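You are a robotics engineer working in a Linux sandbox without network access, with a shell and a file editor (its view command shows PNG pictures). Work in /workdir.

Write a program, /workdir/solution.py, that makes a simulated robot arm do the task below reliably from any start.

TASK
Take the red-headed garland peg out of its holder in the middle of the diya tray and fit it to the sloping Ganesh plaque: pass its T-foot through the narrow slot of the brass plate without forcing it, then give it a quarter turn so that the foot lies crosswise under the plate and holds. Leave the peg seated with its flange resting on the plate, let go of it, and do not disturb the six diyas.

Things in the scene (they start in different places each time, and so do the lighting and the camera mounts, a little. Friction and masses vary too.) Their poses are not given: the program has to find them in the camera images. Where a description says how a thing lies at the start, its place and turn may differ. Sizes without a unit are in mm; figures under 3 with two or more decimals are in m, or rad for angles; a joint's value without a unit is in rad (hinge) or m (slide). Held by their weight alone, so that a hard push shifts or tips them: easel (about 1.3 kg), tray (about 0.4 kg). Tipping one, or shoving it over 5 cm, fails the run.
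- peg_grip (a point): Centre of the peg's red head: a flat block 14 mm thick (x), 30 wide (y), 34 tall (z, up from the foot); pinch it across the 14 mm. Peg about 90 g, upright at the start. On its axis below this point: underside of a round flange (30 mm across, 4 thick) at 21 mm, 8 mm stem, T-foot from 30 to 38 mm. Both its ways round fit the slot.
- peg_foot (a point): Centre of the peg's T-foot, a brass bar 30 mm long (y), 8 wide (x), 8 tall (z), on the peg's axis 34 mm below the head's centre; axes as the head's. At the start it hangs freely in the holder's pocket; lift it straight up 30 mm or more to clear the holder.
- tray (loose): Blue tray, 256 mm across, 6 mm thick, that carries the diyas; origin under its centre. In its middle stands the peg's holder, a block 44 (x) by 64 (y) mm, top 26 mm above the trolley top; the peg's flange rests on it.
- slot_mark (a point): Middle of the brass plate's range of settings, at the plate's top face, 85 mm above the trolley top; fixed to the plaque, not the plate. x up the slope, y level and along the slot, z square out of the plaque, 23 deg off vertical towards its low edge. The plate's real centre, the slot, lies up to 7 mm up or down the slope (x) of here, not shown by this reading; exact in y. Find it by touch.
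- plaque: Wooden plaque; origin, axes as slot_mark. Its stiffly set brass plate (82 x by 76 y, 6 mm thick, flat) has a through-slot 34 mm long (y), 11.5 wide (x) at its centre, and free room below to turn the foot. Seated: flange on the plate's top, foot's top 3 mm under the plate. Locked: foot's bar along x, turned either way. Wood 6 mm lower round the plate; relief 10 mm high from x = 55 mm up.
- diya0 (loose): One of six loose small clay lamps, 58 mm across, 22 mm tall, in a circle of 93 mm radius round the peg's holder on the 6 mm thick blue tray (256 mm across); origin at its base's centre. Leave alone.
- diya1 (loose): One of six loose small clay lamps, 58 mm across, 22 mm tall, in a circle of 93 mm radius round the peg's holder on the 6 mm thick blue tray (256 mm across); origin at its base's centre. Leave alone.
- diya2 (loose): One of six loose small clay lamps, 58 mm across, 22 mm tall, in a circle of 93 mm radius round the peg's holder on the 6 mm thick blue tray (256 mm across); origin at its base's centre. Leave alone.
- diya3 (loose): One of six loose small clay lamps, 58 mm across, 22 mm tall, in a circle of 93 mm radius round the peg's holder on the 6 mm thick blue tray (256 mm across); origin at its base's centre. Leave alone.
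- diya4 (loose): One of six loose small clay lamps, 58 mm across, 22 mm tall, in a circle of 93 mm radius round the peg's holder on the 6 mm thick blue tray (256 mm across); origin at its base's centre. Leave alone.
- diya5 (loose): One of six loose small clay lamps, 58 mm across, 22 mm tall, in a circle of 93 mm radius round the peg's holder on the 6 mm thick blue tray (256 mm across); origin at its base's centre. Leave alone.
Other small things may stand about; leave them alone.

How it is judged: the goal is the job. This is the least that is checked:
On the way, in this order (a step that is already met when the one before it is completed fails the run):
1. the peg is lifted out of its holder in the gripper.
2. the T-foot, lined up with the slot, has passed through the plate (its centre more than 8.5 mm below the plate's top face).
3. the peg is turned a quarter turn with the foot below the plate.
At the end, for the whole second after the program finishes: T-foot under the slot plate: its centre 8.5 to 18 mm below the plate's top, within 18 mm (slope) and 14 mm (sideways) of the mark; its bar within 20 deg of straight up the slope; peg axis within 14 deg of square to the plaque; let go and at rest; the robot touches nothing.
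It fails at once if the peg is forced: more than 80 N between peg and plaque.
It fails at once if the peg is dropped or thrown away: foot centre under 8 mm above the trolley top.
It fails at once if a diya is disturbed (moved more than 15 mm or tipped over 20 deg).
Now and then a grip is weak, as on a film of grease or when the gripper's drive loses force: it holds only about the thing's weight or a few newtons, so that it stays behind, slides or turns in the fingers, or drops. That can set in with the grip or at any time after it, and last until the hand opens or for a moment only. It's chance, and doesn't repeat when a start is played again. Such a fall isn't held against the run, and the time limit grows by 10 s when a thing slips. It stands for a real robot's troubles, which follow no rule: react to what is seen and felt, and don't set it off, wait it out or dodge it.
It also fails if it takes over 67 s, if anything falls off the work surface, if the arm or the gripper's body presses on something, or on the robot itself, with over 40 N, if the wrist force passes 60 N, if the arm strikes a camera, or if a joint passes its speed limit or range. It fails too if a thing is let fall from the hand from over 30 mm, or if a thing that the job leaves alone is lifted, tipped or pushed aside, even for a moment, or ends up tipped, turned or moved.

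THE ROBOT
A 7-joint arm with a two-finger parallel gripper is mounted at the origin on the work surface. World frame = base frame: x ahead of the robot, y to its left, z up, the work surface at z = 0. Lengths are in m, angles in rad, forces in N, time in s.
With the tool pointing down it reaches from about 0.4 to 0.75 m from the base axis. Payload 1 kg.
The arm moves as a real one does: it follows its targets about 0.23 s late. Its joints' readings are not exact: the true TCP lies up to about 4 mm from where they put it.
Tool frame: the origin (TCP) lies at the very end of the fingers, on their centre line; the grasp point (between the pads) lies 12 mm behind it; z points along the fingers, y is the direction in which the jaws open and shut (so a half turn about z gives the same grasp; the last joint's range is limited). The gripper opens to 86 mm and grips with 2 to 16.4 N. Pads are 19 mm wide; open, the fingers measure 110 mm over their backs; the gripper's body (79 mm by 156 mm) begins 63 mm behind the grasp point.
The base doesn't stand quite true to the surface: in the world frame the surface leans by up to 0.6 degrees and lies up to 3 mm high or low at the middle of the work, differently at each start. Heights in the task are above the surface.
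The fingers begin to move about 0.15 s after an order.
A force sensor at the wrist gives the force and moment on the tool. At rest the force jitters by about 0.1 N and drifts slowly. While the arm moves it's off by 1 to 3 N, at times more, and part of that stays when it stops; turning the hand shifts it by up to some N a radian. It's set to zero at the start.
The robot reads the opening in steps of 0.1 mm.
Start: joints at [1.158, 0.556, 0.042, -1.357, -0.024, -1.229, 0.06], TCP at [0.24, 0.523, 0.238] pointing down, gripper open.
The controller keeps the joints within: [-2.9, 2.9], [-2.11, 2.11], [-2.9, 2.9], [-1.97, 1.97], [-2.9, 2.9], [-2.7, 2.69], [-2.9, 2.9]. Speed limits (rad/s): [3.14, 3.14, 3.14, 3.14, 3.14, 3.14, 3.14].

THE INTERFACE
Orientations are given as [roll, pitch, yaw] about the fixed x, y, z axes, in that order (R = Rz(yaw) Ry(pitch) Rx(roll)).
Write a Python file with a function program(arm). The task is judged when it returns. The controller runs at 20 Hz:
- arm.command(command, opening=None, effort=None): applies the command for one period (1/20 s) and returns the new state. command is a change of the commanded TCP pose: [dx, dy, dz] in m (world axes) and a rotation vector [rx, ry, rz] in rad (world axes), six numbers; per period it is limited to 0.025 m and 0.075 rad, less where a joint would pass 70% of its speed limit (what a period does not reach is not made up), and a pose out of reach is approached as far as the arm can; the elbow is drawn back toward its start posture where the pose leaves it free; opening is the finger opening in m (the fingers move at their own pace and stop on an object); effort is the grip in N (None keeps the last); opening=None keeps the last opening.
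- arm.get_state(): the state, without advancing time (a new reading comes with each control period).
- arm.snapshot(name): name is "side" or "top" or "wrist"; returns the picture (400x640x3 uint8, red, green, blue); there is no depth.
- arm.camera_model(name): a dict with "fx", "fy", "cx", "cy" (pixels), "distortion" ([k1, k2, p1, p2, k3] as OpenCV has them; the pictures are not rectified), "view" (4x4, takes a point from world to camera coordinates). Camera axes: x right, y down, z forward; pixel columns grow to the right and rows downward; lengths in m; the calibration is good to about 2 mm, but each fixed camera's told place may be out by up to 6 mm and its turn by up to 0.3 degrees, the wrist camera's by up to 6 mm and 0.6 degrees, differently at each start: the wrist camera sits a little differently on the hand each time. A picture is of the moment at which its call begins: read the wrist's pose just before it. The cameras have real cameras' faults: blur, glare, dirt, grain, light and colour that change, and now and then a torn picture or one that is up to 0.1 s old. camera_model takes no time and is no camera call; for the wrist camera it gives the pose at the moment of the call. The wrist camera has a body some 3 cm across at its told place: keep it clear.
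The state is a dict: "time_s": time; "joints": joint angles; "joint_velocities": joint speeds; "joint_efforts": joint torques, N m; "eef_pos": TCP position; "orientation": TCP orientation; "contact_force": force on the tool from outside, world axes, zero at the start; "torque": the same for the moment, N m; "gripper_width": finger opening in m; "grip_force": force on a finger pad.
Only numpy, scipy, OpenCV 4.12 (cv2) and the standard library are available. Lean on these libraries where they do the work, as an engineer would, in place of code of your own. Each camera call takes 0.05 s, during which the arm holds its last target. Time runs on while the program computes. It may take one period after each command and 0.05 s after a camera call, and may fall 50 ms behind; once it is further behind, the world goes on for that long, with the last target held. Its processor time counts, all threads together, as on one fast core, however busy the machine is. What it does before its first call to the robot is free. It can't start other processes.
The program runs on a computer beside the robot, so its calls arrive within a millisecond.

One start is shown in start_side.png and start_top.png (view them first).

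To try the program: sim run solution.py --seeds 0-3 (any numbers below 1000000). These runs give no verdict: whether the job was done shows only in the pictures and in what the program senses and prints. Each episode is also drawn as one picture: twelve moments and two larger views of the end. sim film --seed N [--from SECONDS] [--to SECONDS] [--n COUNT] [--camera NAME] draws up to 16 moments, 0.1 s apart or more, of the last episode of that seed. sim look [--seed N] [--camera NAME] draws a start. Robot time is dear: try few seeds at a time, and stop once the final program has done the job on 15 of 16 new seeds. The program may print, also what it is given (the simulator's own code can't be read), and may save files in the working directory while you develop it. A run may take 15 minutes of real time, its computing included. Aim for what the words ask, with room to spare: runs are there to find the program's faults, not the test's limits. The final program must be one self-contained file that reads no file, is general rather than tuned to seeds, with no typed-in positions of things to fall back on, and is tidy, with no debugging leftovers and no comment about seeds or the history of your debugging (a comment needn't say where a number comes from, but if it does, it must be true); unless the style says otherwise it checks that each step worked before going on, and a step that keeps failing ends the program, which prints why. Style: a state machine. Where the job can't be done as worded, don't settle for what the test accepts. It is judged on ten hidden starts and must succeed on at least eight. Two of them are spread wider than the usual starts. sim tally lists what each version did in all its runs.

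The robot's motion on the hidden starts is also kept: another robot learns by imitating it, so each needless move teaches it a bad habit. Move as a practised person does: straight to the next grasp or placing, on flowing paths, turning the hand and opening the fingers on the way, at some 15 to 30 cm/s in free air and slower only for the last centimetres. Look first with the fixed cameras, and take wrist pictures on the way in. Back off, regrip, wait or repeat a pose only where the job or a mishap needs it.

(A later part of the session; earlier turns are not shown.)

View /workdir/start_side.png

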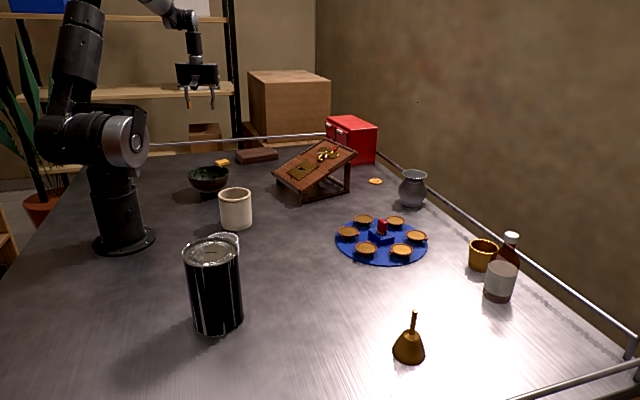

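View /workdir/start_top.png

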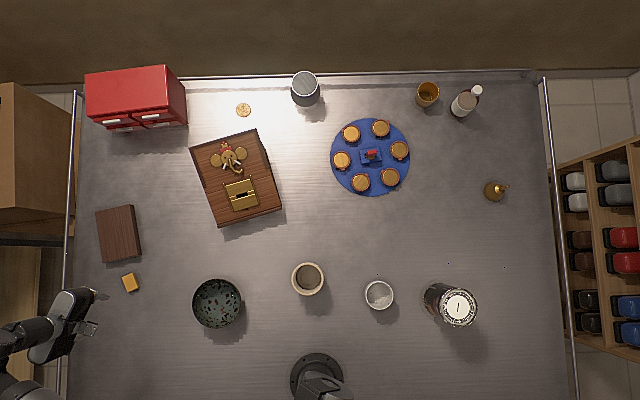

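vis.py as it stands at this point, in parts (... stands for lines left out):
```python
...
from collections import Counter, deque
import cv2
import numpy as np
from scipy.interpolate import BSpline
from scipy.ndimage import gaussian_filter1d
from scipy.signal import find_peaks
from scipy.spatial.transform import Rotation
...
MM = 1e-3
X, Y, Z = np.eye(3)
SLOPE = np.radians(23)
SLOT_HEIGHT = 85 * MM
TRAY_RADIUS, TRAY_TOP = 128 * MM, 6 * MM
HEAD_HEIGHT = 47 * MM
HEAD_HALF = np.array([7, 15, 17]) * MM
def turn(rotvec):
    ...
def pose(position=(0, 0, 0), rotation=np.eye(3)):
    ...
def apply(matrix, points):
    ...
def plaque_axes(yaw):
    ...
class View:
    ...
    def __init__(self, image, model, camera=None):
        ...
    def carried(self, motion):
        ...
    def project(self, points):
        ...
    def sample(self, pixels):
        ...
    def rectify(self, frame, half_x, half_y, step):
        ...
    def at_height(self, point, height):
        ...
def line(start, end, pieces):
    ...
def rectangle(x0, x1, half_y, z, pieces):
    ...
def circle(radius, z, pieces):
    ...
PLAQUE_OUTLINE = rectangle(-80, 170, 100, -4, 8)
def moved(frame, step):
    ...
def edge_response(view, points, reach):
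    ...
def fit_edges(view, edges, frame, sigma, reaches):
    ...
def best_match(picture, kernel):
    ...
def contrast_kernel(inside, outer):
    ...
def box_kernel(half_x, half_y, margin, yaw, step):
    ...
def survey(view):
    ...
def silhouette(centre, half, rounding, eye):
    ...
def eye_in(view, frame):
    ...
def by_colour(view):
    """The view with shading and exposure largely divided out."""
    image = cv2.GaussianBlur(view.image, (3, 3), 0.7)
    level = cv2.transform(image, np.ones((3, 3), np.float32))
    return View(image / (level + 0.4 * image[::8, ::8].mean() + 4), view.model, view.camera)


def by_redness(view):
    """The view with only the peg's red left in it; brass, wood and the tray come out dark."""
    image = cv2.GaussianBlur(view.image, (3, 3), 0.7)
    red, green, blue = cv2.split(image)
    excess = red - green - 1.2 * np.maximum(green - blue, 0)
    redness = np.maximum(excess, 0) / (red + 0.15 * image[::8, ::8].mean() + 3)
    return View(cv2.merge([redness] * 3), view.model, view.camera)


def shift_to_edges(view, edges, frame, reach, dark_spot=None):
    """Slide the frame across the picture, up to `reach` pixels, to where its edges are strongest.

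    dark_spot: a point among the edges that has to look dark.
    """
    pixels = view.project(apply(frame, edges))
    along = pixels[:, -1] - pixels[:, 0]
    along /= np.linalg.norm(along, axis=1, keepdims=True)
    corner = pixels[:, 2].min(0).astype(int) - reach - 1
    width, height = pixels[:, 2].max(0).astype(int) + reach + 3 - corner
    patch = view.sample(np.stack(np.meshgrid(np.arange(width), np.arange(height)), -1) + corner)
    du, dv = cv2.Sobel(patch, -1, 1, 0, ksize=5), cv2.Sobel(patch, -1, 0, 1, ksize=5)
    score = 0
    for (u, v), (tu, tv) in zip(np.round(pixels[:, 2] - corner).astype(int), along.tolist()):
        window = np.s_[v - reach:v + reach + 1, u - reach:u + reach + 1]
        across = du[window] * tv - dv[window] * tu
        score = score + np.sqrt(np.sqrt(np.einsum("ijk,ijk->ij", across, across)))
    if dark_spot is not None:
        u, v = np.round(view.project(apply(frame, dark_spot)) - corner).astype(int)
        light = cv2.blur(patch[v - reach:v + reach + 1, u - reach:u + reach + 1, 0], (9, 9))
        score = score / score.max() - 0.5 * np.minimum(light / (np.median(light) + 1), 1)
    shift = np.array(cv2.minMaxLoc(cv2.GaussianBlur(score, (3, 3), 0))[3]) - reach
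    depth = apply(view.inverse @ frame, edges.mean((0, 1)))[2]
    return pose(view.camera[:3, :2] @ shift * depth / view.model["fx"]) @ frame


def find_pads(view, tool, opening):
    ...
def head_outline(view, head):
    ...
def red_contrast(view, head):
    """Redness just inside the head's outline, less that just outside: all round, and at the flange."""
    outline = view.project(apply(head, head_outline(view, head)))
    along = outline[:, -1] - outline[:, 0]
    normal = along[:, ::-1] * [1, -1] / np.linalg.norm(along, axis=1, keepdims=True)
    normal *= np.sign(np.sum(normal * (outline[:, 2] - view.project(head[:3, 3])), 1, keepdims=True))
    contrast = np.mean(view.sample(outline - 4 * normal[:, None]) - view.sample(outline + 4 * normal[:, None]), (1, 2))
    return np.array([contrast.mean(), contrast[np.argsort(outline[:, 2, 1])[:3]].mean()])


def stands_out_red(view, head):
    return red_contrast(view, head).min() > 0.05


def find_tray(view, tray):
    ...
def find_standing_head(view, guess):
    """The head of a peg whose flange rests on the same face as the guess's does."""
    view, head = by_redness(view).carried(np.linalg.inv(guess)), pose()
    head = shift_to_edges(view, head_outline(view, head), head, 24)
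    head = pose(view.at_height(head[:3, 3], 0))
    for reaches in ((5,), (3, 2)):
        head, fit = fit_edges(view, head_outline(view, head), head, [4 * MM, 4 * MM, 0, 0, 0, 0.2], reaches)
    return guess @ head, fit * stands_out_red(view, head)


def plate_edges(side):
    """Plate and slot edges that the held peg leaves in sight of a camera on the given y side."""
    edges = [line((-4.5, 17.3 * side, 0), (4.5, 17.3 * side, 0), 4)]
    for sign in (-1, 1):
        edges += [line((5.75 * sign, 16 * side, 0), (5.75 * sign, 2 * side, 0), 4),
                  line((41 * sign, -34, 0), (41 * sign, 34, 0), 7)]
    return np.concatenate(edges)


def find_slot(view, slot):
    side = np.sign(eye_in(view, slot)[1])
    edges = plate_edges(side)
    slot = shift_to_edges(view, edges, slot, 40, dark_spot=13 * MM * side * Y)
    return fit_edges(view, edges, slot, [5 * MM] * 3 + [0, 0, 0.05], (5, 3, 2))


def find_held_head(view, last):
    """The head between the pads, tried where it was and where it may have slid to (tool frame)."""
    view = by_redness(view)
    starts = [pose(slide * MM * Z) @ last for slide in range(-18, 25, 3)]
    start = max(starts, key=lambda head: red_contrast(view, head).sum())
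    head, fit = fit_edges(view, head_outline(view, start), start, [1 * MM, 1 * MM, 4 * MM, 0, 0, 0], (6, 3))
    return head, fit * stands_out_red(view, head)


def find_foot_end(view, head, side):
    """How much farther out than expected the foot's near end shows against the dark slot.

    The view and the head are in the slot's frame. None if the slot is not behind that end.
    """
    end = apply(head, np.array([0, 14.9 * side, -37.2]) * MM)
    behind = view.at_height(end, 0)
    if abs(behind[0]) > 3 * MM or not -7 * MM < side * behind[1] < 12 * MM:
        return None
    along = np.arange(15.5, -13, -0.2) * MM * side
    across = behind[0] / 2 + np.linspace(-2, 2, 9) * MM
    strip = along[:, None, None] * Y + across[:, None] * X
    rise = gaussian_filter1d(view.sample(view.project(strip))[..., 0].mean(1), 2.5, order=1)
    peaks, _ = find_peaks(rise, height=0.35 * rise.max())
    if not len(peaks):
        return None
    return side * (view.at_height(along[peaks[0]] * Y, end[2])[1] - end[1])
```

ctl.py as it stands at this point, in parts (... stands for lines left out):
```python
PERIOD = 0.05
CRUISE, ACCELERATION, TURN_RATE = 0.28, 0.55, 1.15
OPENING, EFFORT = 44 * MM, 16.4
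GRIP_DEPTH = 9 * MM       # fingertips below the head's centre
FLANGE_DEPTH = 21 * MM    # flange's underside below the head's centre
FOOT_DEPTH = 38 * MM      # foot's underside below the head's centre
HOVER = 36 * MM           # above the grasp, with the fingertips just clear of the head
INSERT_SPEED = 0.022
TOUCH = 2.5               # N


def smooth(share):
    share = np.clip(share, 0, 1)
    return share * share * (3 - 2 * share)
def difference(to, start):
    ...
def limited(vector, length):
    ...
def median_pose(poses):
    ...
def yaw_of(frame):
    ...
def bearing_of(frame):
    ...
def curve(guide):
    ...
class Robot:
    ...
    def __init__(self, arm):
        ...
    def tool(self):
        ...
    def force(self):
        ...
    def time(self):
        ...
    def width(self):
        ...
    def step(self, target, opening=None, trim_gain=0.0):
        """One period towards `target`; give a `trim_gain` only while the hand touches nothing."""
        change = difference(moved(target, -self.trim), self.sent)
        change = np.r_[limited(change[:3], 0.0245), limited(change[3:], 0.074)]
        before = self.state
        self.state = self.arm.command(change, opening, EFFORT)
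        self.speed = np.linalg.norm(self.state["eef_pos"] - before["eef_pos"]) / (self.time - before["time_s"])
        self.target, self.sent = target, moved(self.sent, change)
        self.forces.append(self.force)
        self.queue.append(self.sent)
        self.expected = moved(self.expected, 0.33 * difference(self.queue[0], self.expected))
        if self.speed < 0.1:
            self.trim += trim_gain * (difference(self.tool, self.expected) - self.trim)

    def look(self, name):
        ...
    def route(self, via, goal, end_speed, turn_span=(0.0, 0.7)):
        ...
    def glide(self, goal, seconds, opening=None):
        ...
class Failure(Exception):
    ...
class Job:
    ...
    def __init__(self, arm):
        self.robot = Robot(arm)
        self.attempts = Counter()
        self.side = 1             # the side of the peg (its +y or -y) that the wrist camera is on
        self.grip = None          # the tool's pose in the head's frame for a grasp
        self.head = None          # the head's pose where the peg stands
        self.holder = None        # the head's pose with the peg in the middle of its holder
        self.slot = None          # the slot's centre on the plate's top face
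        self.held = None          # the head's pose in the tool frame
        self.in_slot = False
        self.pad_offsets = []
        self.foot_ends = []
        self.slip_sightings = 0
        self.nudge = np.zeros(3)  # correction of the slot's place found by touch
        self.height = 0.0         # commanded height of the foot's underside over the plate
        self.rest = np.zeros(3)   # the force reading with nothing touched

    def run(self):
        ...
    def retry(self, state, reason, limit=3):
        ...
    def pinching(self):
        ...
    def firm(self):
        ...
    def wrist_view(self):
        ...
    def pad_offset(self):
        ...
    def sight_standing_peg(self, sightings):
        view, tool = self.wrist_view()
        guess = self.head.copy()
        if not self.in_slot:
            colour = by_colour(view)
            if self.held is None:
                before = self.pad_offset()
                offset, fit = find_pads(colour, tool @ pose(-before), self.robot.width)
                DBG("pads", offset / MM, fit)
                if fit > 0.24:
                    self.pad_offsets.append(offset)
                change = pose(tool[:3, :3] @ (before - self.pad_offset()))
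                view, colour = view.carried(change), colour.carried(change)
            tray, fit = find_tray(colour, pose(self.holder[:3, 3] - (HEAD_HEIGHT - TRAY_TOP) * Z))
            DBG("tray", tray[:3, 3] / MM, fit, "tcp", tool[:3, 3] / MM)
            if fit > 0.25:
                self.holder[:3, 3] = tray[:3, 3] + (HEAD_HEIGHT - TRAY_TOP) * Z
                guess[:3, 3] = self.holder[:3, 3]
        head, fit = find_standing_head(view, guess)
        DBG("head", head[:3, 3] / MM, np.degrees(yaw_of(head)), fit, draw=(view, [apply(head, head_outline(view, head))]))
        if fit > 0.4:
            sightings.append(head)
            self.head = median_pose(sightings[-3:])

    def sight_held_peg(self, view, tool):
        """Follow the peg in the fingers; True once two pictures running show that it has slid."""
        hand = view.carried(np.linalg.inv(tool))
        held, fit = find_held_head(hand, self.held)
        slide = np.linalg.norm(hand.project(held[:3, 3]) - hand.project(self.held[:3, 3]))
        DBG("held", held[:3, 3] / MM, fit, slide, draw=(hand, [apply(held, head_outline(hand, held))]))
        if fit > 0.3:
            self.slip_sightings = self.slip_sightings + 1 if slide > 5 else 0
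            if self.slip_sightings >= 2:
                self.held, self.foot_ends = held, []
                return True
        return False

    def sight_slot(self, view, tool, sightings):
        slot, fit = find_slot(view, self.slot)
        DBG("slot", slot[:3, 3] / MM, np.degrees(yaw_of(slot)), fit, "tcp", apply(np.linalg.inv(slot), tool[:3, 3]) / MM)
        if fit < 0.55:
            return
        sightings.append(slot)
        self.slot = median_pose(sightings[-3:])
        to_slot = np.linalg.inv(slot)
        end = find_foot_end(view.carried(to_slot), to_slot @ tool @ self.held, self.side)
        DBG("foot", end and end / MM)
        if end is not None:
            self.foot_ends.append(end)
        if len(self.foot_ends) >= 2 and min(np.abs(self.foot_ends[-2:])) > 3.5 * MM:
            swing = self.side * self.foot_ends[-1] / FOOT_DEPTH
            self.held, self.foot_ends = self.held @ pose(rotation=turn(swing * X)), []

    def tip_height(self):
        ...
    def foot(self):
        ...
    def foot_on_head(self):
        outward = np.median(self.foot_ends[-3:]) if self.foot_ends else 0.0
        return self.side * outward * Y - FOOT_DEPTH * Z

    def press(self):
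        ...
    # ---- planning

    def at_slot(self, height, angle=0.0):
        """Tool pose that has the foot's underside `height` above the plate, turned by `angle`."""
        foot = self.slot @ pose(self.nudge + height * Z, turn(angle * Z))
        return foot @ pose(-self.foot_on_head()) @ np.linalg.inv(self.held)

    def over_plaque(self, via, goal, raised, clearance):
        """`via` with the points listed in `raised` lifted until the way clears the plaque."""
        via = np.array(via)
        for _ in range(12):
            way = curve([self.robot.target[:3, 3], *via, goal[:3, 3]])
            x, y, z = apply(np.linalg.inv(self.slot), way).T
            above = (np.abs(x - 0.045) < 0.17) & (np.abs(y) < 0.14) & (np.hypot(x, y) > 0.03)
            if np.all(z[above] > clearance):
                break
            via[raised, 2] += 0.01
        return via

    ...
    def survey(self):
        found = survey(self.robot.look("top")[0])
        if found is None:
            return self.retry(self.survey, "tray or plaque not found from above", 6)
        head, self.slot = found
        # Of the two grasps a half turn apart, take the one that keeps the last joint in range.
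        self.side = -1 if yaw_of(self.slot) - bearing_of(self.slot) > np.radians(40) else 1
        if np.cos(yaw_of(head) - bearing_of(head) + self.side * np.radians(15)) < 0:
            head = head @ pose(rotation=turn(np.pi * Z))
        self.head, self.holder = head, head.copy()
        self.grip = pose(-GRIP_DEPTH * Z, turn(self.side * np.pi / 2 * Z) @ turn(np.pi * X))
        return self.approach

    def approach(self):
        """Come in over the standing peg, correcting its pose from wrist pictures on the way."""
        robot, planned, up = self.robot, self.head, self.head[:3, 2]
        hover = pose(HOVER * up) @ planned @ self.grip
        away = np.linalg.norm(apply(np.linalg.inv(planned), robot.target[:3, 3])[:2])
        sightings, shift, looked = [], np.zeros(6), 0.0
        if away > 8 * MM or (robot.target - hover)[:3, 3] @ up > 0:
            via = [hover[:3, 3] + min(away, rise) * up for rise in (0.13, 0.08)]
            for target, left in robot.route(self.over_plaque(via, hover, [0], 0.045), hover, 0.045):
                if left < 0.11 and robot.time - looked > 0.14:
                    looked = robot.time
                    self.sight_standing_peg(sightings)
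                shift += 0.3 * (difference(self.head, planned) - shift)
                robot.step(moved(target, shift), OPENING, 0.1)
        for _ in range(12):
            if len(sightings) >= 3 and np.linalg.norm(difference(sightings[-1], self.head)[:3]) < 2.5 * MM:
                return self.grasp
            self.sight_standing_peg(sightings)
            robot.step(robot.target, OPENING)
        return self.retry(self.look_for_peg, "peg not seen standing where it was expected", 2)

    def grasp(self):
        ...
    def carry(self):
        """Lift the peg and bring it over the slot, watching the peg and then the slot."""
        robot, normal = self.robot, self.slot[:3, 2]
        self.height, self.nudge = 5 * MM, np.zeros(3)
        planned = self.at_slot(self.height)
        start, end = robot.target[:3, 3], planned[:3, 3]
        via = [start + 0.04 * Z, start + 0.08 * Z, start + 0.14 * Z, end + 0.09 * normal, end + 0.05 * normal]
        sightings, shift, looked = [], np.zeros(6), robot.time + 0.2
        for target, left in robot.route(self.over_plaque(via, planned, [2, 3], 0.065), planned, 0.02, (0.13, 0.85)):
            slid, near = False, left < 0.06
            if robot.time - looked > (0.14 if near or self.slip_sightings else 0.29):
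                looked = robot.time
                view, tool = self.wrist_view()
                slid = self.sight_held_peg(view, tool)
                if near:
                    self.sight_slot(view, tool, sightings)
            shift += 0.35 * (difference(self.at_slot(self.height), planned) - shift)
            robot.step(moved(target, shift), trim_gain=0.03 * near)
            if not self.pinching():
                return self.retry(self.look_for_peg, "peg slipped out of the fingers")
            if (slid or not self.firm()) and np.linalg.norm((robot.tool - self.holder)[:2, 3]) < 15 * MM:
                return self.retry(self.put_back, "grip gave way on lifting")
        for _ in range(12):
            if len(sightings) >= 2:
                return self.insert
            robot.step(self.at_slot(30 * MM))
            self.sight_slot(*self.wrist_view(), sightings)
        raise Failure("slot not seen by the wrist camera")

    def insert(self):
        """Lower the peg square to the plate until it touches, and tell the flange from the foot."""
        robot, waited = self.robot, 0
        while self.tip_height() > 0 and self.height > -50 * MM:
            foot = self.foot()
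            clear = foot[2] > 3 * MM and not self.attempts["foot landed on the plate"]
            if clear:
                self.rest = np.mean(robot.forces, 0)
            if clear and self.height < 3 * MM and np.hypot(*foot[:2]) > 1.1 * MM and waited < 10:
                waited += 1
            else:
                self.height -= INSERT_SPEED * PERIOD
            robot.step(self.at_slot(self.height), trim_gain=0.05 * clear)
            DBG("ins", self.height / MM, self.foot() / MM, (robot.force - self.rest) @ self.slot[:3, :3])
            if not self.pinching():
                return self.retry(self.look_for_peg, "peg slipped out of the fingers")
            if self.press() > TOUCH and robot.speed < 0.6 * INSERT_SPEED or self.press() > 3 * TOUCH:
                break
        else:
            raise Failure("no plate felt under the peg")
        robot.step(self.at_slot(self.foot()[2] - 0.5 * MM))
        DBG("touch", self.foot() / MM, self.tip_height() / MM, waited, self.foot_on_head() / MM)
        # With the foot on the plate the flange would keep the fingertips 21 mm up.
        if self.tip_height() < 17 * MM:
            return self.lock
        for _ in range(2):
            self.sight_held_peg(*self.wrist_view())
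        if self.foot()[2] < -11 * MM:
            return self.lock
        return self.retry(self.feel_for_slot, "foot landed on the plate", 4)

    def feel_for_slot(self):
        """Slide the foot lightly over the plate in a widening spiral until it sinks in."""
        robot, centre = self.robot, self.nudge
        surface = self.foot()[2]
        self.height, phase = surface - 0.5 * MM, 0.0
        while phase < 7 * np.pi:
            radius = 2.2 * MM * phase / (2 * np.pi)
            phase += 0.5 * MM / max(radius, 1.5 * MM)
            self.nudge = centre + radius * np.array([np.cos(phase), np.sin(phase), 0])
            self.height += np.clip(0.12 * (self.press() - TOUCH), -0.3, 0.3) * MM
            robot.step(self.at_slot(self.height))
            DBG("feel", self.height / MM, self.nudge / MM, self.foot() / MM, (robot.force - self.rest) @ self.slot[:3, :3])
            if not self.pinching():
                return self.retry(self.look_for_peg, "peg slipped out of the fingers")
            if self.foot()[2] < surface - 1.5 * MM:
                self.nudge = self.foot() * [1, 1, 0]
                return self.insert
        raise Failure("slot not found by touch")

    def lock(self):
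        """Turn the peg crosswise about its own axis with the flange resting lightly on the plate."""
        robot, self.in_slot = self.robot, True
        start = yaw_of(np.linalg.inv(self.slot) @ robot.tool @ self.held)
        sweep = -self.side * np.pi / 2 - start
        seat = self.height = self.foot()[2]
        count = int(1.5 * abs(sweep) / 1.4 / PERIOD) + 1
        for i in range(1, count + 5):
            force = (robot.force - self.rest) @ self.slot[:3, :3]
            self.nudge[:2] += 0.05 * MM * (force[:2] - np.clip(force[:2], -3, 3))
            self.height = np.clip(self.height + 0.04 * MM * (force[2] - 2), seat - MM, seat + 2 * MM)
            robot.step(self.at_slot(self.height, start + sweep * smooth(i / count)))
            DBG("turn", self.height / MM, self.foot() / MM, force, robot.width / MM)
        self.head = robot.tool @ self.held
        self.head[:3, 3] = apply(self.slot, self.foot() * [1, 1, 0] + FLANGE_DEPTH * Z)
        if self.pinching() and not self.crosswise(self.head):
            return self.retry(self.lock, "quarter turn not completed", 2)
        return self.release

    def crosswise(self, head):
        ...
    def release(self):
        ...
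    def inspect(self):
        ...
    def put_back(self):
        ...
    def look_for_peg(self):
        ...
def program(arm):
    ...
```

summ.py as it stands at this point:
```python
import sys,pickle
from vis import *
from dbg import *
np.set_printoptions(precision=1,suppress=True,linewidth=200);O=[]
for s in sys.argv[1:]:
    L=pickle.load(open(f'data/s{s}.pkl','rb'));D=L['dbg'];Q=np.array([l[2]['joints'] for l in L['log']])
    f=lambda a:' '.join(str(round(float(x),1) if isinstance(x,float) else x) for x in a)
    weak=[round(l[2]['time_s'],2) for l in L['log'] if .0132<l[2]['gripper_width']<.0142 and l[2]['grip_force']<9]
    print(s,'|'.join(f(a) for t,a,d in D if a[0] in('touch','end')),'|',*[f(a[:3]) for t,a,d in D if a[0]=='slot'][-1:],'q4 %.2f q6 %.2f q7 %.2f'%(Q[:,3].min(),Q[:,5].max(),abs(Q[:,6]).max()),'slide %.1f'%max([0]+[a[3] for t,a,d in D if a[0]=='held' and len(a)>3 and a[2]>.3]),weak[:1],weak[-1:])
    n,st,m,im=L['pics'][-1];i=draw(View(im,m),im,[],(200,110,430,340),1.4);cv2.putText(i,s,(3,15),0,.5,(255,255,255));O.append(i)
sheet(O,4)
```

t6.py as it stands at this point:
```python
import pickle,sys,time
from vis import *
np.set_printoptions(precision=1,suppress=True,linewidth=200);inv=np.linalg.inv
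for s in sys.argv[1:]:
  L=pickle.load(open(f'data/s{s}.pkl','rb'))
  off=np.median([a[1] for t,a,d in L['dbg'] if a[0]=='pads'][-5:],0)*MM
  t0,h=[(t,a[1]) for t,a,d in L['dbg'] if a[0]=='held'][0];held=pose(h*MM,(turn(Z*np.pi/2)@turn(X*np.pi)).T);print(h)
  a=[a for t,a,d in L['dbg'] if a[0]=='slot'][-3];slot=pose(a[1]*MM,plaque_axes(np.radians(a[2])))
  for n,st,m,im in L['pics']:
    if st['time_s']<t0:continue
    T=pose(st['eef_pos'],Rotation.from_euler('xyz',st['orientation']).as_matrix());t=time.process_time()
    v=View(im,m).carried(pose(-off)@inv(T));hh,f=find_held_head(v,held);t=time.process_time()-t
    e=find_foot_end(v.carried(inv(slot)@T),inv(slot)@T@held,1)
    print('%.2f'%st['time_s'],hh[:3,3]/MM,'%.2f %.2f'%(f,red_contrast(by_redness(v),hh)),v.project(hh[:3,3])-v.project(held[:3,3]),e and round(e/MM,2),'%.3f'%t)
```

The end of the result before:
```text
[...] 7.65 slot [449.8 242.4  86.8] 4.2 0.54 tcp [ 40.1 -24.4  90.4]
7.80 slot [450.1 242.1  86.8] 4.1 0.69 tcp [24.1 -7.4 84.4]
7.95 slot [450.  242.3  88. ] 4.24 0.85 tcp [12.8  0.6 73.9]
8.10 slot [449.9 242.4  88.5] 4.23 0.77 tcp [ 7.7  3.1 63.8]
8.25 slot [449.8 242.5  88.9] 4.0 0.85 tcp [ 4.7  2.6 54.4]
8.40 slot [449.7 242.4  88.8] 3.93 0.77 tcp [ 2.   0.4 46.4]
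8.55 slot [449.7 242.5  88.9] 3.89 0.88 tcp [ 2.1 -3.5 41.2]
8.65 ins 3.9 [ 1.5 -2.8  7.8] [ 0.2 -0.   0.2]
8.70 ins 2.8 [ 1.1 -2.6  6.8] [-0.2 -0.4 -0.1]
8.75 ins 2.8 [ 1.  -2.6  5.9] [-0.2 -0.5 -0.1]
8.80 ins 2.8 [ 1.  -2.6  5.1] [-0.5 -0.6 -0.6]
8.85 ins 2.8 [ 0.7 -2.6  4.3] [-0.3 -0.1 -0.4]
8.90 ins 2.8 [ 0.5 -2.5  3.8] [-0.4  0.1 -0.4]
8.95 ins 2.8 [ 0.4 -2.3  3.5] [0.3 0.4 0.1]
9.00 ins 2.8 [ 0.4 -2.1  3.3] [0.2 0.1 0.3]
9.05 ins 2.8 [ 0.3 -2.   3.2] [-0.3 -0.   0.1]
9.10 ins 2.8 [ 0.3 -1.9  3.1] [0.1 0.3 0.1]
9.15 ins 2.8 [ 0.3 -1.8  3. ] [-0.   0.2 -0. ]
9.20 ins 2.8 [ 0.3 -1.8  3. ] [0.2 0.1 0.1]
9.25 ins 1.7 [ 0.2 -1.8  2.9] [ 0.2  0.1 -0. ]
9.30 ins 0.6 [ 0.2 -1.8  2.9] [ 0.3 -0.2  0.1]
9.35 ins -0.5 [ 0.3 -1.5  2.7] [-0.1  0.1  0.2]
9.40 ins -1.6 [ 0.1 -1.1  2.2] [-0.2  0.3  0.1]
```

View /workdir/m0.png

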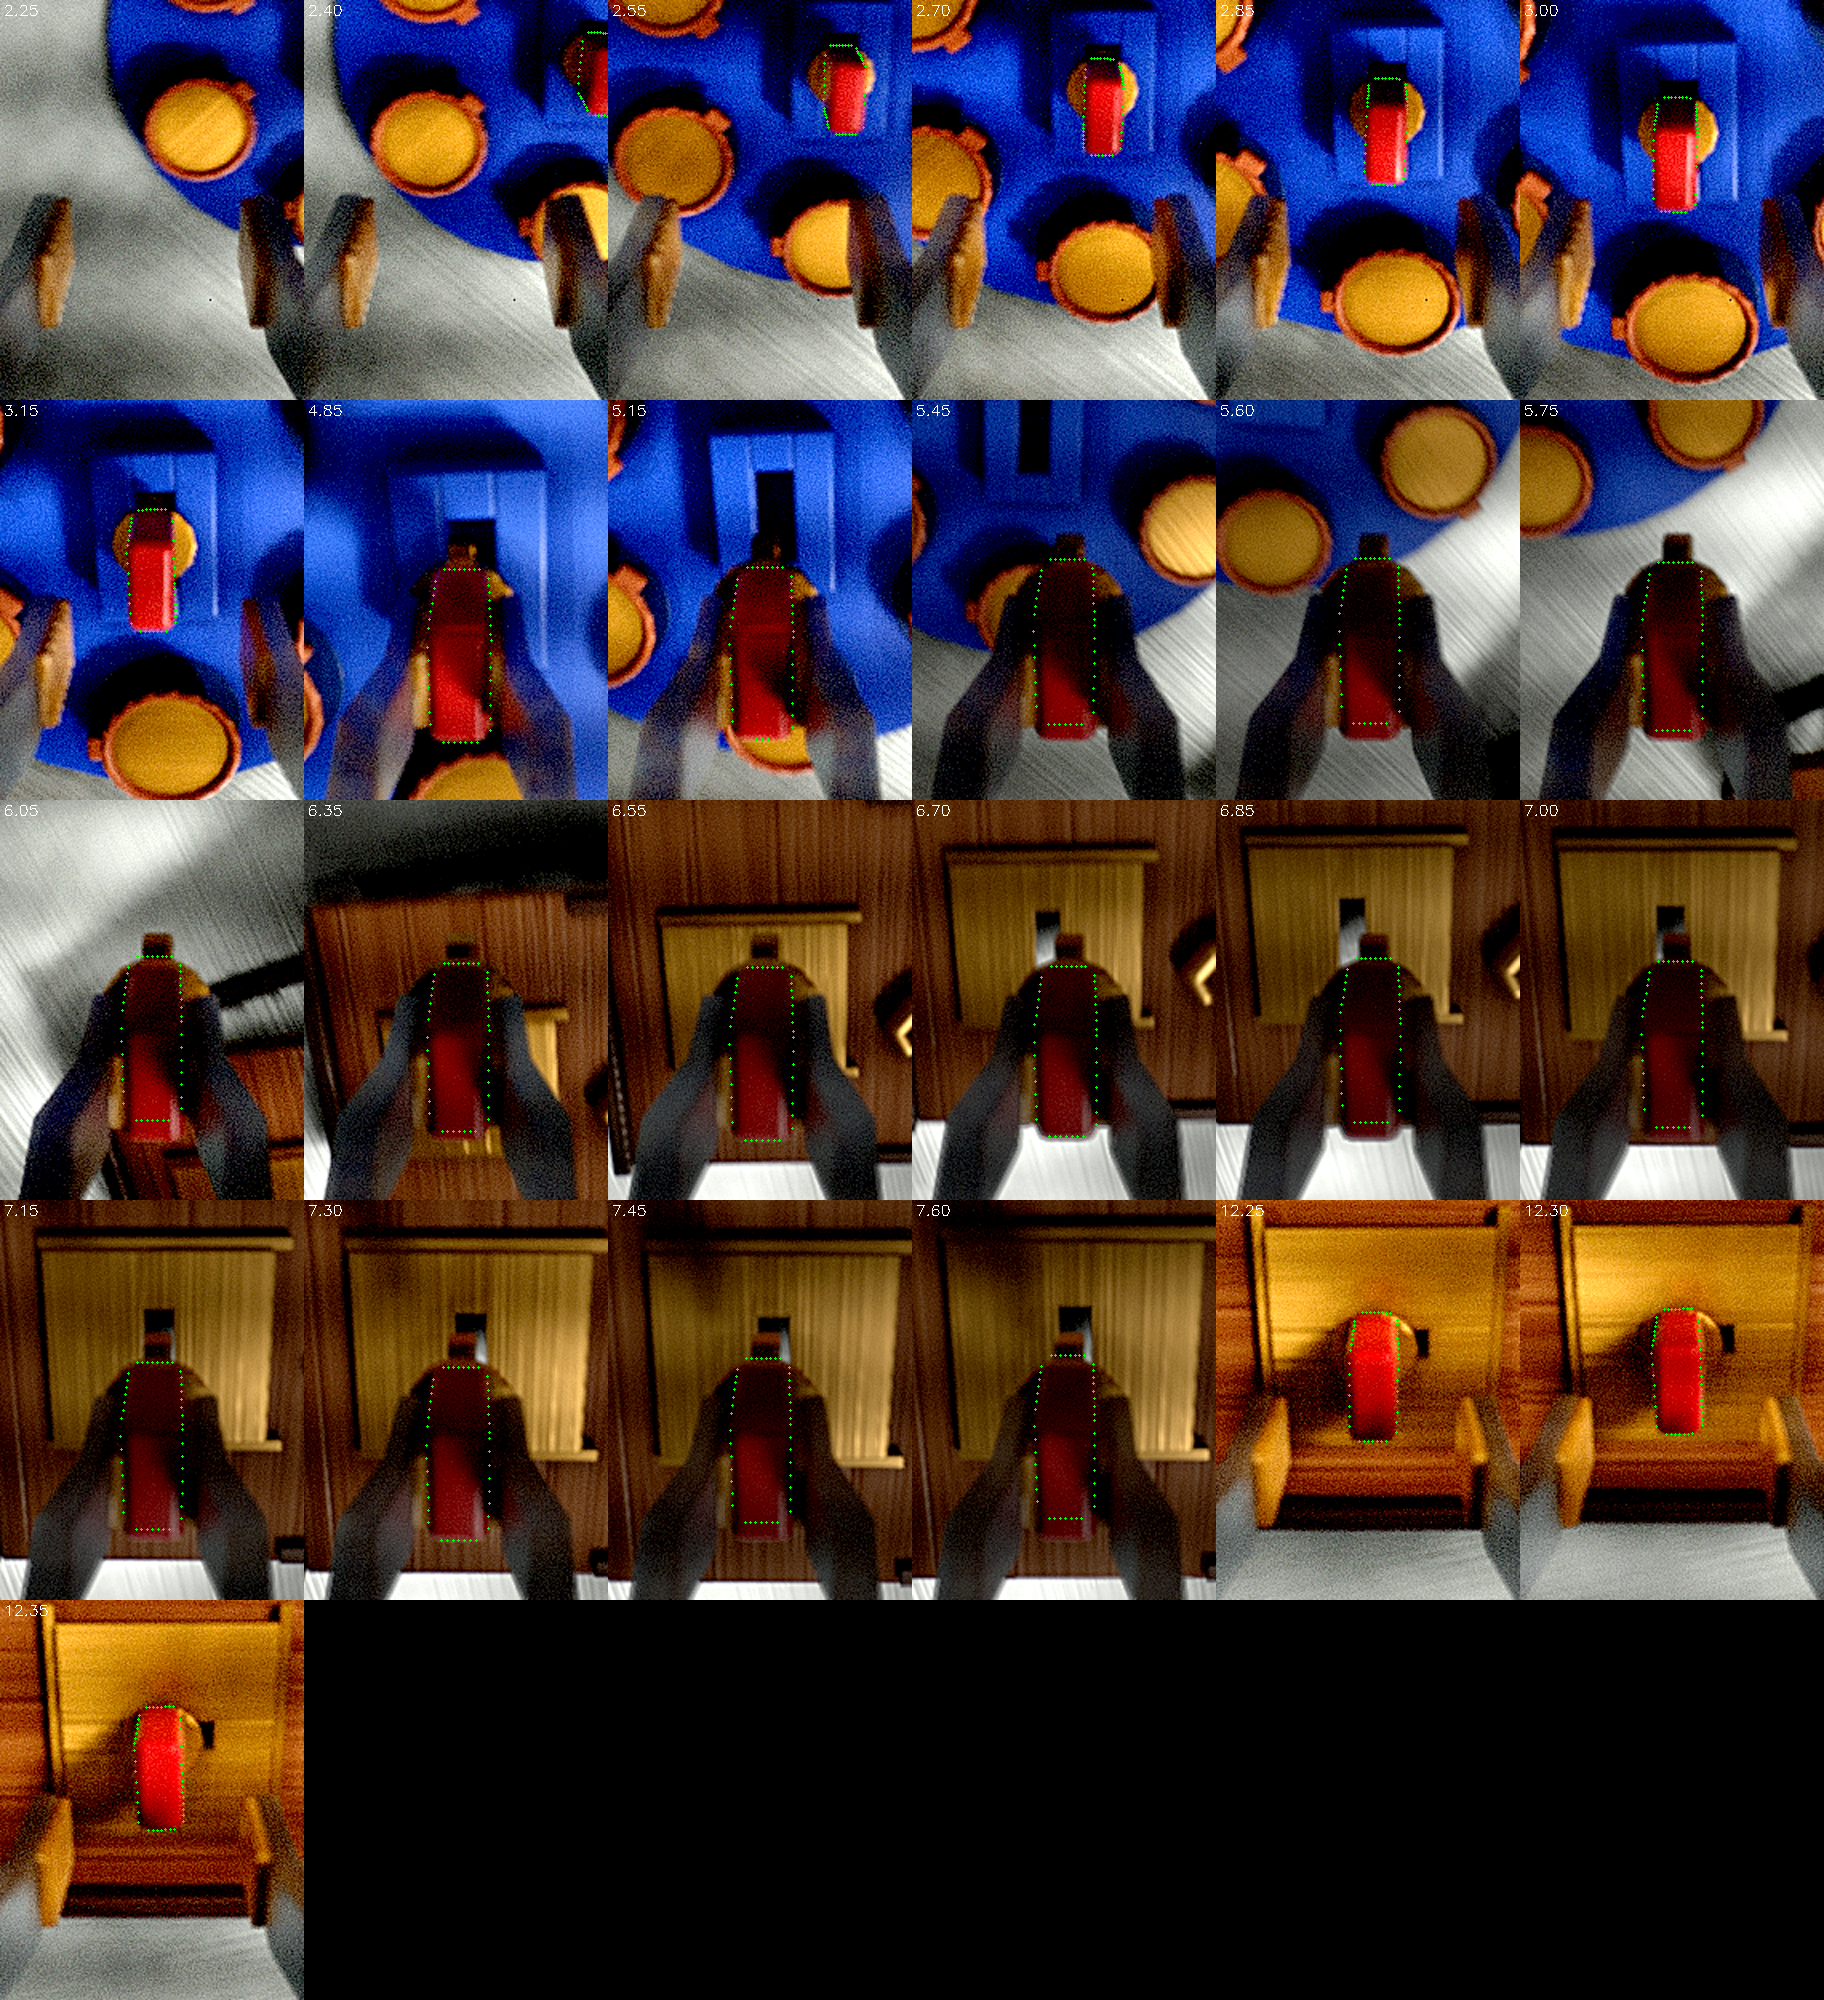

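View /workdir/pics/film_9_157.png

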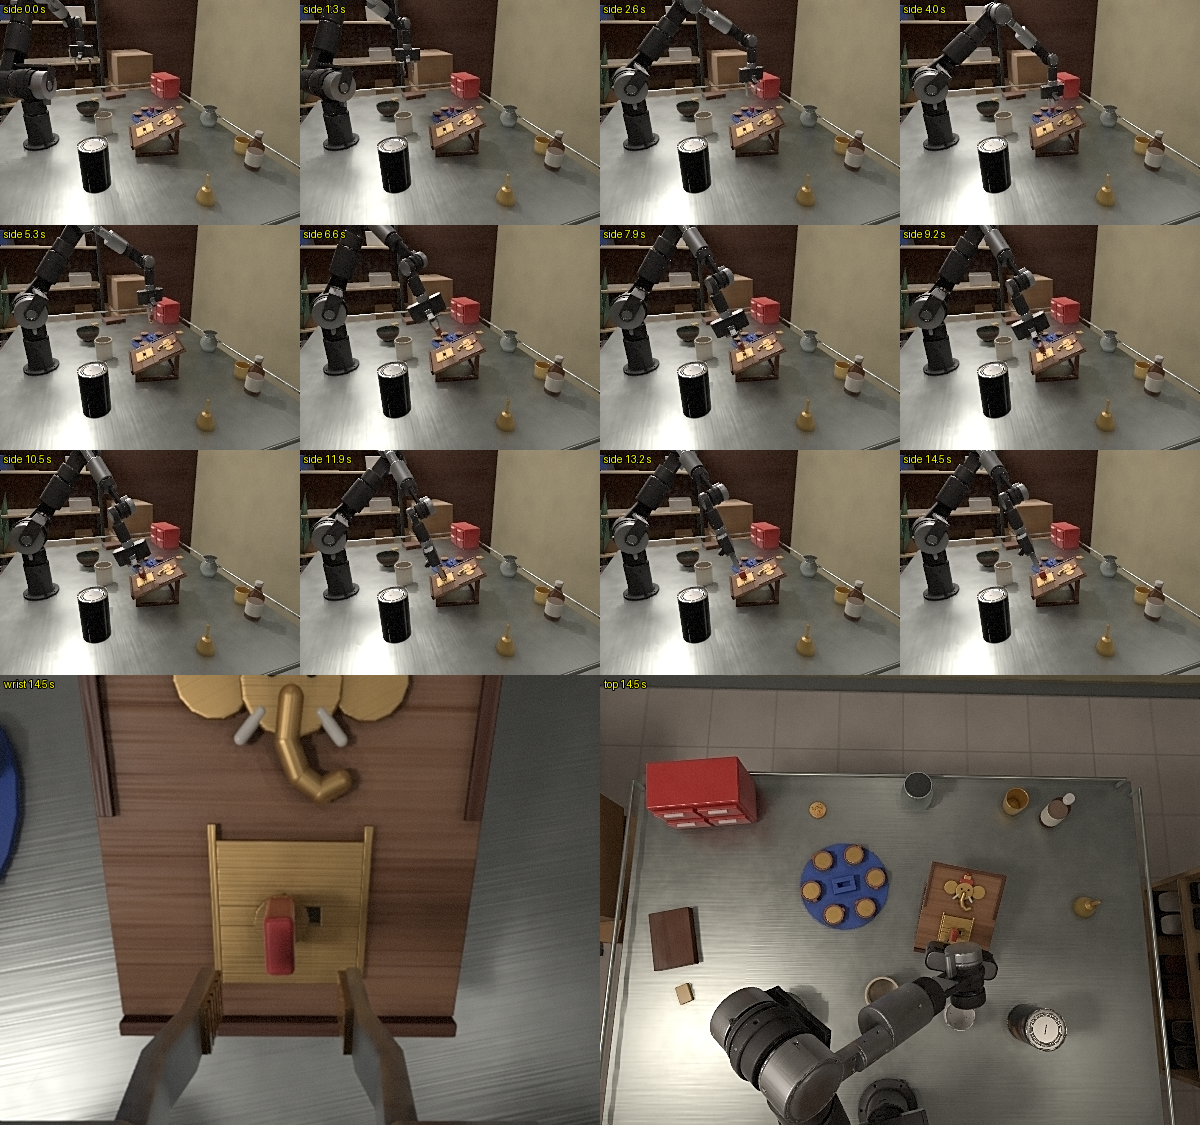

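```bash
cd /workdir; python3 - <<'E'
def rep(s,a,b):
    assert s.count(a)==1,(s.count(a),a);return s.replace(a,b)
s=open('vis.py').read()
s=rep(s,'''    return np.array([contrast.mean(), contrast[np.argsort(outline[:, 2, 1])[:3]].mean()])''','''    by_row = contrast[np.argsort(outline[:, 2, 1])]
    return contrast.mean() + min(by_row[:3].mean(), by_row[-3:].mean())''')
s=rep(s,"all round, and at the flange","all round, plus at its weaker end")
s=rep(s,"red_contrast(view, head).min() > 0.05","red_contrast(view, head) > 0.06")
s=rep(s,'''def by_redness(view):
    """The view with only the peg's red left in it; brass, wood and the tray come out dark."""''','''def by_redness(view, yellow_penalty=1.2):
    """The view with only the peg's red left in it; brass, wood and the tray come out dark."""''')
s=rep(s,"green - 1.2 * np","green - yellow_penalty * np")
a=s.index("    view, head = by_redness(view).carried");b=s.index('def plate_edges')
s=s[:a]+'''    for yellow_penalty in (1.2, 0.0):  # glare can tint the head yellow
        red = by_redness(view, yellow_penalty).carried(np.linalg.inv(guess))
        head = shift_to_edges(red, head_outline(red, pose()), pose(), 24)
        head = pose(red.at_height(head[:3, 3], 0))
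        for reaches in ((5,), (3, 2)):
            head, fit = fit_edges(red, head_outline(red, head), head, [4 * MM, 4 * MM, 0, 0, 0, 0.2], reaches)
        if fit > 0.4 and stands_out_red(red, head):
            return guess @ head
    return None


'''+s[b:]
a=s.index("def find_held_head");b=s.index('def find_foot_end')
s=s[:a]+'''def find_slid_head(view, last):
    """The head's new pose between the pads (tool frame) if it has clearly slid from `last`, else None."""
    view = by_redness(view)
    starts = [pose(slide * MM * Z) @ last for slide in range(-18, 25, 3)]
    head = max(starts, key=lambda start: red_contrast(view, start))
    head, fit = fit_edges(view, head_outline(view, head), head, [MM, 0.3 * MM, 3 * MM, 0, 0, 0], (4, 3))
    slide = np.linalg.norm(view.project(head[:3, 3]) - view.project(last[:3, 3]))
    clearer = red_contrast(view, head) > 1.5 * max(red_contrast(view, last), 0.05)
    return head if slide > 5 and fit > 0.3 and clearer else None


'''+s[b:]
s=rep(s,'''        light = cv2.blur(patch[v - reach:v + reach + 1, u - reach:u + reach + 1, 0], (9, 9))
        score = score / score.max() - 0.5 * np.minimum(light / (np.median(light) + 1), 1)''','''        red, _, blue = cv2.split(cv2.blur(patch[v - reach:v + reach + 1, u - reach:u + reach + 1], (9, 9)))
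        brass = np.minimum(red / (np.median(red) + 1), (red - blue) / (np.median(np.abs(red - blue)) + 1))
        score = score / (score.max() + 1e-6) - 0.5 * np.clip(brass, 0, 1)''')
s=rep(s,"dark_spot: a point among the edges that has to look dark.","hole: a point among the edges that must not look like brass.").replace("dark_spot","hole")
a=s.index("    rise = gaussian_filter1d")
s=s[:a]+'''    red, _, blue = gaussian_filter1d(view.sample(view.project(strip)).mean(1), 2.5, axis=0, order=1).T
    edges, _ = find_peaks(np.abs(red), height=0.35 * np.abs(red).max())
    if not len(edges) or red[edges[0]] < 1.5 * max(blue[edges[0]], 0):
        return None
    return side * (view.at_height(along[edges[0]] * Y, end[2])[1] - end[1])
'''
open('vis.py','w').write(s)

s=open('ctl.py').read()
s=rep(s,'''        head, fit = find_standing_head(view, guess)
        DBG("head", head[:3, 3] / MM, np.degrees(yaw_of(head)), fit, draw=(view, [apply(head, head_outline(view, head))]))
        if fit > 0.4:
''','''        head = find_standing_head(view, guess)
        if head is not None:
            DBG("head", head[:3, 3] / MM, np.degrees(yaw_of(head)), draw=(view, [apply(head, head_outline(view, head))]))
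''')
a=s.index("        held, fit = find_held_head");b=s.index("    def sight_slot")
s=s[:a]+'''        held = find_slid_head(hand, self.held)
        DBG("slid", held if held is None else held[:3, 3] / MM, draw=(hand, [apply(h, head_outline(hand, h)) for h in [self.held if held is None else held]]))
        self.slip_sightings = 0 if held is None else self.slip_sightings + 1
        if self.slip_sightings >= 2:
            self.held, self.foot_ends = held, []
        return self.slip_sightings >= 2

'''+s[b:]
s=rep(s,"if self.foot_ends else 0.0","if self.foot_ends else 0.8 * MM")
s=rep(s,'''            self.trim += trim_gain * (difference(self.tool, self.expected) - self.trim)''','''            # Joint friction explains small errors; larger ones are motion that the controller left out.
            error = difference(self.tool, self.expected) - self.trim
            self.trim += trim_gain * error
            self.trim[:3] += 0.2 * (error[:3] - limited(error[:3], 2 * MM + 0.04 * self.speed))''')
s=rep(s,"if self.speed < 0.1:","if trim_gain and self.speed < 0.1:")
s=rep(s,'''        self.side = -1 if yaw_of(self.slot) - bearing_of(self.slot) > np.radians(40) else 1''','''        # Close to the base the elbow swings out, which uses up more of that range.
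        elbow_swing = min(17 * max(0.54 - np.hypot(*self.slot[:2, 3]), 0), 0.7)
        self.side = -1 if yaw_of(self.slot) - bearing_of(self.slot) + elbow_swing > 0.7 else 1''')
s=rep(s,'''    def over_plaque(self, via, goal, raised, clearance):
        """`via` with the points listed in `raised` lifted until the way clears the plaque."""''','''    def over_plaque(self, via, goal, lifts, clearance):
        """`via` with points raised (`lifts`: index to direction) until the way clears the plaque."""''')
s=rep(s,"            via[raised, 2] += 0.01\n","            for index, direction in lifts.items():\n                via[index] += 0.01 * direction\n")
s=rep(s,"hover, [0], 0.045)","hover, {0: up}, 0.045)")
s=rep(s,'''        via = [start + 0.04 * Z, start + 0.08 * Z, start + 0.14 * Z, end + 0.09 * normal, end + 0.05 * normal]
''','''        via = [start + rise * Z for rise in (0.04, 0.08, 0.13)] + [end + rise * normal for rise in (0.085, 0.055, 0.03)]
        via = self.over_plaque(via, planned, {2: Z, 3: normal}, 0.065)
''')
s=rep(s,"robot.route(self.over_plaque(via, planned, [2, 3], 0.065), planned, 0.02, (0.13, 0.85))","robot.route(via, planned, INSERT_SPEED, (0.13, 0.85))")
s=s.replace("def sight_slot(self, view, tool, sightings)","def sight_slot(self, view, tool)").replace("""        sightings.append(slot)
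        self.slot = median_pose(sightings[-3:])""","""        self.slot_sightings.append(slot)
        self.slot = median_pose(self.slot_sightings[-3:])""").replace("sight_slot(view, tool, sightings)","sight_slot(view, tool)").replace("sight_slot(*self.wrist_view(), sightings)","sight_slot(*self.wrist_view())").replace("if len(sightings) >= 2:\n                return self.insert","if len(self.slot_sightings) >= 2:\n                return self.insert").replace("sightings, shift, looked = [], np.zeros(6), robot.time + 0.2","shift, looked = np.zeros(6), robot.time + 0.2").replace("        self.foot_ends = []\n        self.slip","        self.slot_sightings = []\n        self.foot_ends = []\n        self.slip")
s=rep(s,"if fit < 0.55:","if fit < 0.5:")
a=s.index("            foot = self.foot()\n            clear");b=s.index('            DBG("ins"')
s=s[:a]+'''            foot = self.foot()
            clear = foot[2] > 2 * MM and self.height > 0
            if clear:
                self.rest = np.mean(robot.forces, 0)
            else:
                self.give_way(1.5)
            if clear and self.height < 4 * MM and np.hypot(*foot[:2]) > 1.2 * MM and waited < 20:
                waited += 1
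                if waited % 4 == 0:
                    self.sight_slot(*self.wrist_view())
            else:
                self.height -= PERIOD * (INSERT_SPEED if self.height > -16 * MM else SEATING_SPEED)
            robot.step(self.at_slot(self.height), trim_gain=0.08 * clear)
'''+s[b:]
s=rep(s,"robot.speed < 0.6 * INSERT_SPEED or self.press() > 3 * TOUCH","robot.speed < 0.6 * INSERT_SPEED or self.press() > 2 * TOUCH")
s=rep(s,"INSERT_SPEED = 0.022","INSERT_SPEED, SEATING_SPEED = 0.022, 0.009")
s=rep(s,"                self.nudge = self.foot() * [1, 1, 0]\n","                self.nudge = trail[0]\n")
s=rep(s,"        robot, centre = self.robot, self.nudge\n","        robot, centre = self.robot, self.nudge\n        trail = deque(maxlen=8)\n")
s=rep(s,"            self.height += np.clip(0.12","            trail.append(self.nudge)\n            self.height += np.clip(0.12")
s=rep(s,'''            force = (robot.force - self.rest) @ self.slot[:3, :3]
            self.nudge[:2] += 0.05 * MM * (force[:2] - np.clip(force[:2], -3, 3))
''','''            self.give_way(3)
            self.nudge[1] -= 0.04 * self.foot()[1]
''').replace("(force[2] - 2)","(self.press() - 2)").replace("self.foot() / MM, force,","self.foot() / MM, (robot.force - self.rest) @ self.slot[:3, :3],")
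s=rep(s,"    def over_plaque",'''    def give_way(self, tolerated):
        """Yield along the plate to any sideways force beyond `tolerated` newtons."""
        force = (self.robot.force - self.rest) @ self.slot[:3, :2]
        self.nudge[:2] += 0.06 * MM * np.clip(force - np.clip(force, -tolerated, tolerated), -5, 5)

    def over_plaque''')
open('ctl.py','w').write(s)
s=open('summ.py').read()
s=s.replace("""'slide %.1f'%max([0]+[a[3] for t,a,d in D if a[0]=='held' and len(a)>3 and a[2]>.3])""","[(round(t,2),round(a[1][2],1)) for t,a,d in D if a[0]=='slid' and a[1] is not None]")
open('summ.py','w').write(s)
s=open('t6.py').read()
s=s[:s.index("    v=View(im,m).carried")]+'''    v=View(im,m).carried(pose(-off)@inv(T))
    if st['gripper_width']>.02:
        h=find_standing_head(v.carried(T),slot@pose(Z*.021,turn(-Z*np.pi/2)));print('END',h if h is None else (inv(slot)@h)[:3,3]/MM,end=' ');continue
    hh=find_slid_head(v,held);e=find_foot_end(v.carried(inv(slot)@T),inv(slot)@T@held,1)
    fake=[find_slid_head(v,pose(Z*d)@held) is not None for d in (-.007,-.012,.008)]
    near=np.linalg.norm((inv(slot)@T)[:2,3])<.05
    sl,f=find_slot(v.carried(T),pose([.008,-.008,.002])@slot)
    print('' if hh is None else 'FALSE',''.join('-+'[k] for k in fake),'' if e is None else round(e/MM,1),'s%.1f/%.1f'%(np.linalg.norm((sl-slot)[:3,3])/MM,f) if near else '',end=';')
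  print()
'''
open('t6.py','w').write(s)
E
python3 t6.py 2 5 12 113 157
```

```text
[ 0.1  0.  -8.5]
 +++  ; +++  ; +++  ; +++  ; +++  ; +++  ; +++  ; +++  s1.4/0.7; +++  s0.7/0.7; +++  s0.5/0.7; +++  s0.3/0.7; +++ 1.6 s0.2/0.8; +++ 1.6 s0.1/0.9; +++ 1.6 s0.1/0.8;END [-0.2 -2.2 21. ] END [ 1.7 -2.3 21. ] END [ 1.7 -2.4 21. ] END [ 1.7 -2.3 21. ] 
[-0.2  0.  -7.3]
 +++  ; +++  ; +++  ; ++-  ; +++  ; +++  ; +++  ; +++  ; +++  ; +++  s1.5/0.9; +++  s1.5/0.9; +++  s0.9/1.0; +++  s0.4/1.0; -++ 0.7 s0.2/1.0; +++ 0.7 s0.4/0.8; +++ 0.8 s0.2/0.8; +++ 0.8 s0.3/0.8; +++ 0.6 s0.3/0.8; +++ 0.7 s0.3/0.9;FALSE +++  s4.1/0.7;END [-1.2  1.9 21. ] 
[-0.1  0.  -8.4]
 +++  ; +++  ; ++-  ; ++-  ; +-+  ; +++  ; ++-  ; +++  ; +++  s1.1/0.8; ++-  s0.9/0.9; +--  s0.5/0.8; -+- 1.6 s0.5/0.9; +++ 1.4 s0.3/0.9; ++- 1.5 s0.4/0.8; +++ 1.7 s0.5/0.8;END [ 1.9  1.  21. ] END [ 1.9  1.1 21. ] END [ 1.3  0.9 21. ] 
[ 0.1  0.  -8.5]
 +++  ; +++  ; +++  ; +-+  ; +++  ; +++  ; +++  ; +++  ; +++  s2.9/0.7; +++  s1.2/0.8; +++  s1.6/0.8; +++  s2.3/0.6; +++  s0.1/0.8; -+- 1.5 s0.1/0.8; +++ 1.5 s0.1/0.9;END None END [-12.1  -3.2  21. ] END [-12.7  -1.6  21. ] END None END [-12.5  -2.2  21. ] END None END None END None 
[ 0.   0.  -7.8]
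 +++  ; +++  ; +++  ; +++  ; +++  ; +++  ; +++  ; +++  s1.0/0.6; +++  s0.9/0.7; +++  s0.6/0.7; +-+  s0.5/0.7; +-+  s0.6/0.7; +++  s0.5/0.8; +++  s0.7/0.7; +++  s1.3/0.6; +++  s0.8/0.8;END [ 2.9  5.9 21. ] END None END [ 2.9  6.  21. ] END [ 3.   6.1 21. ] END [ 2.9  5.9 21. ] END [ 2.9  5.9 21. ] END [ 3.  6. 21.]
```

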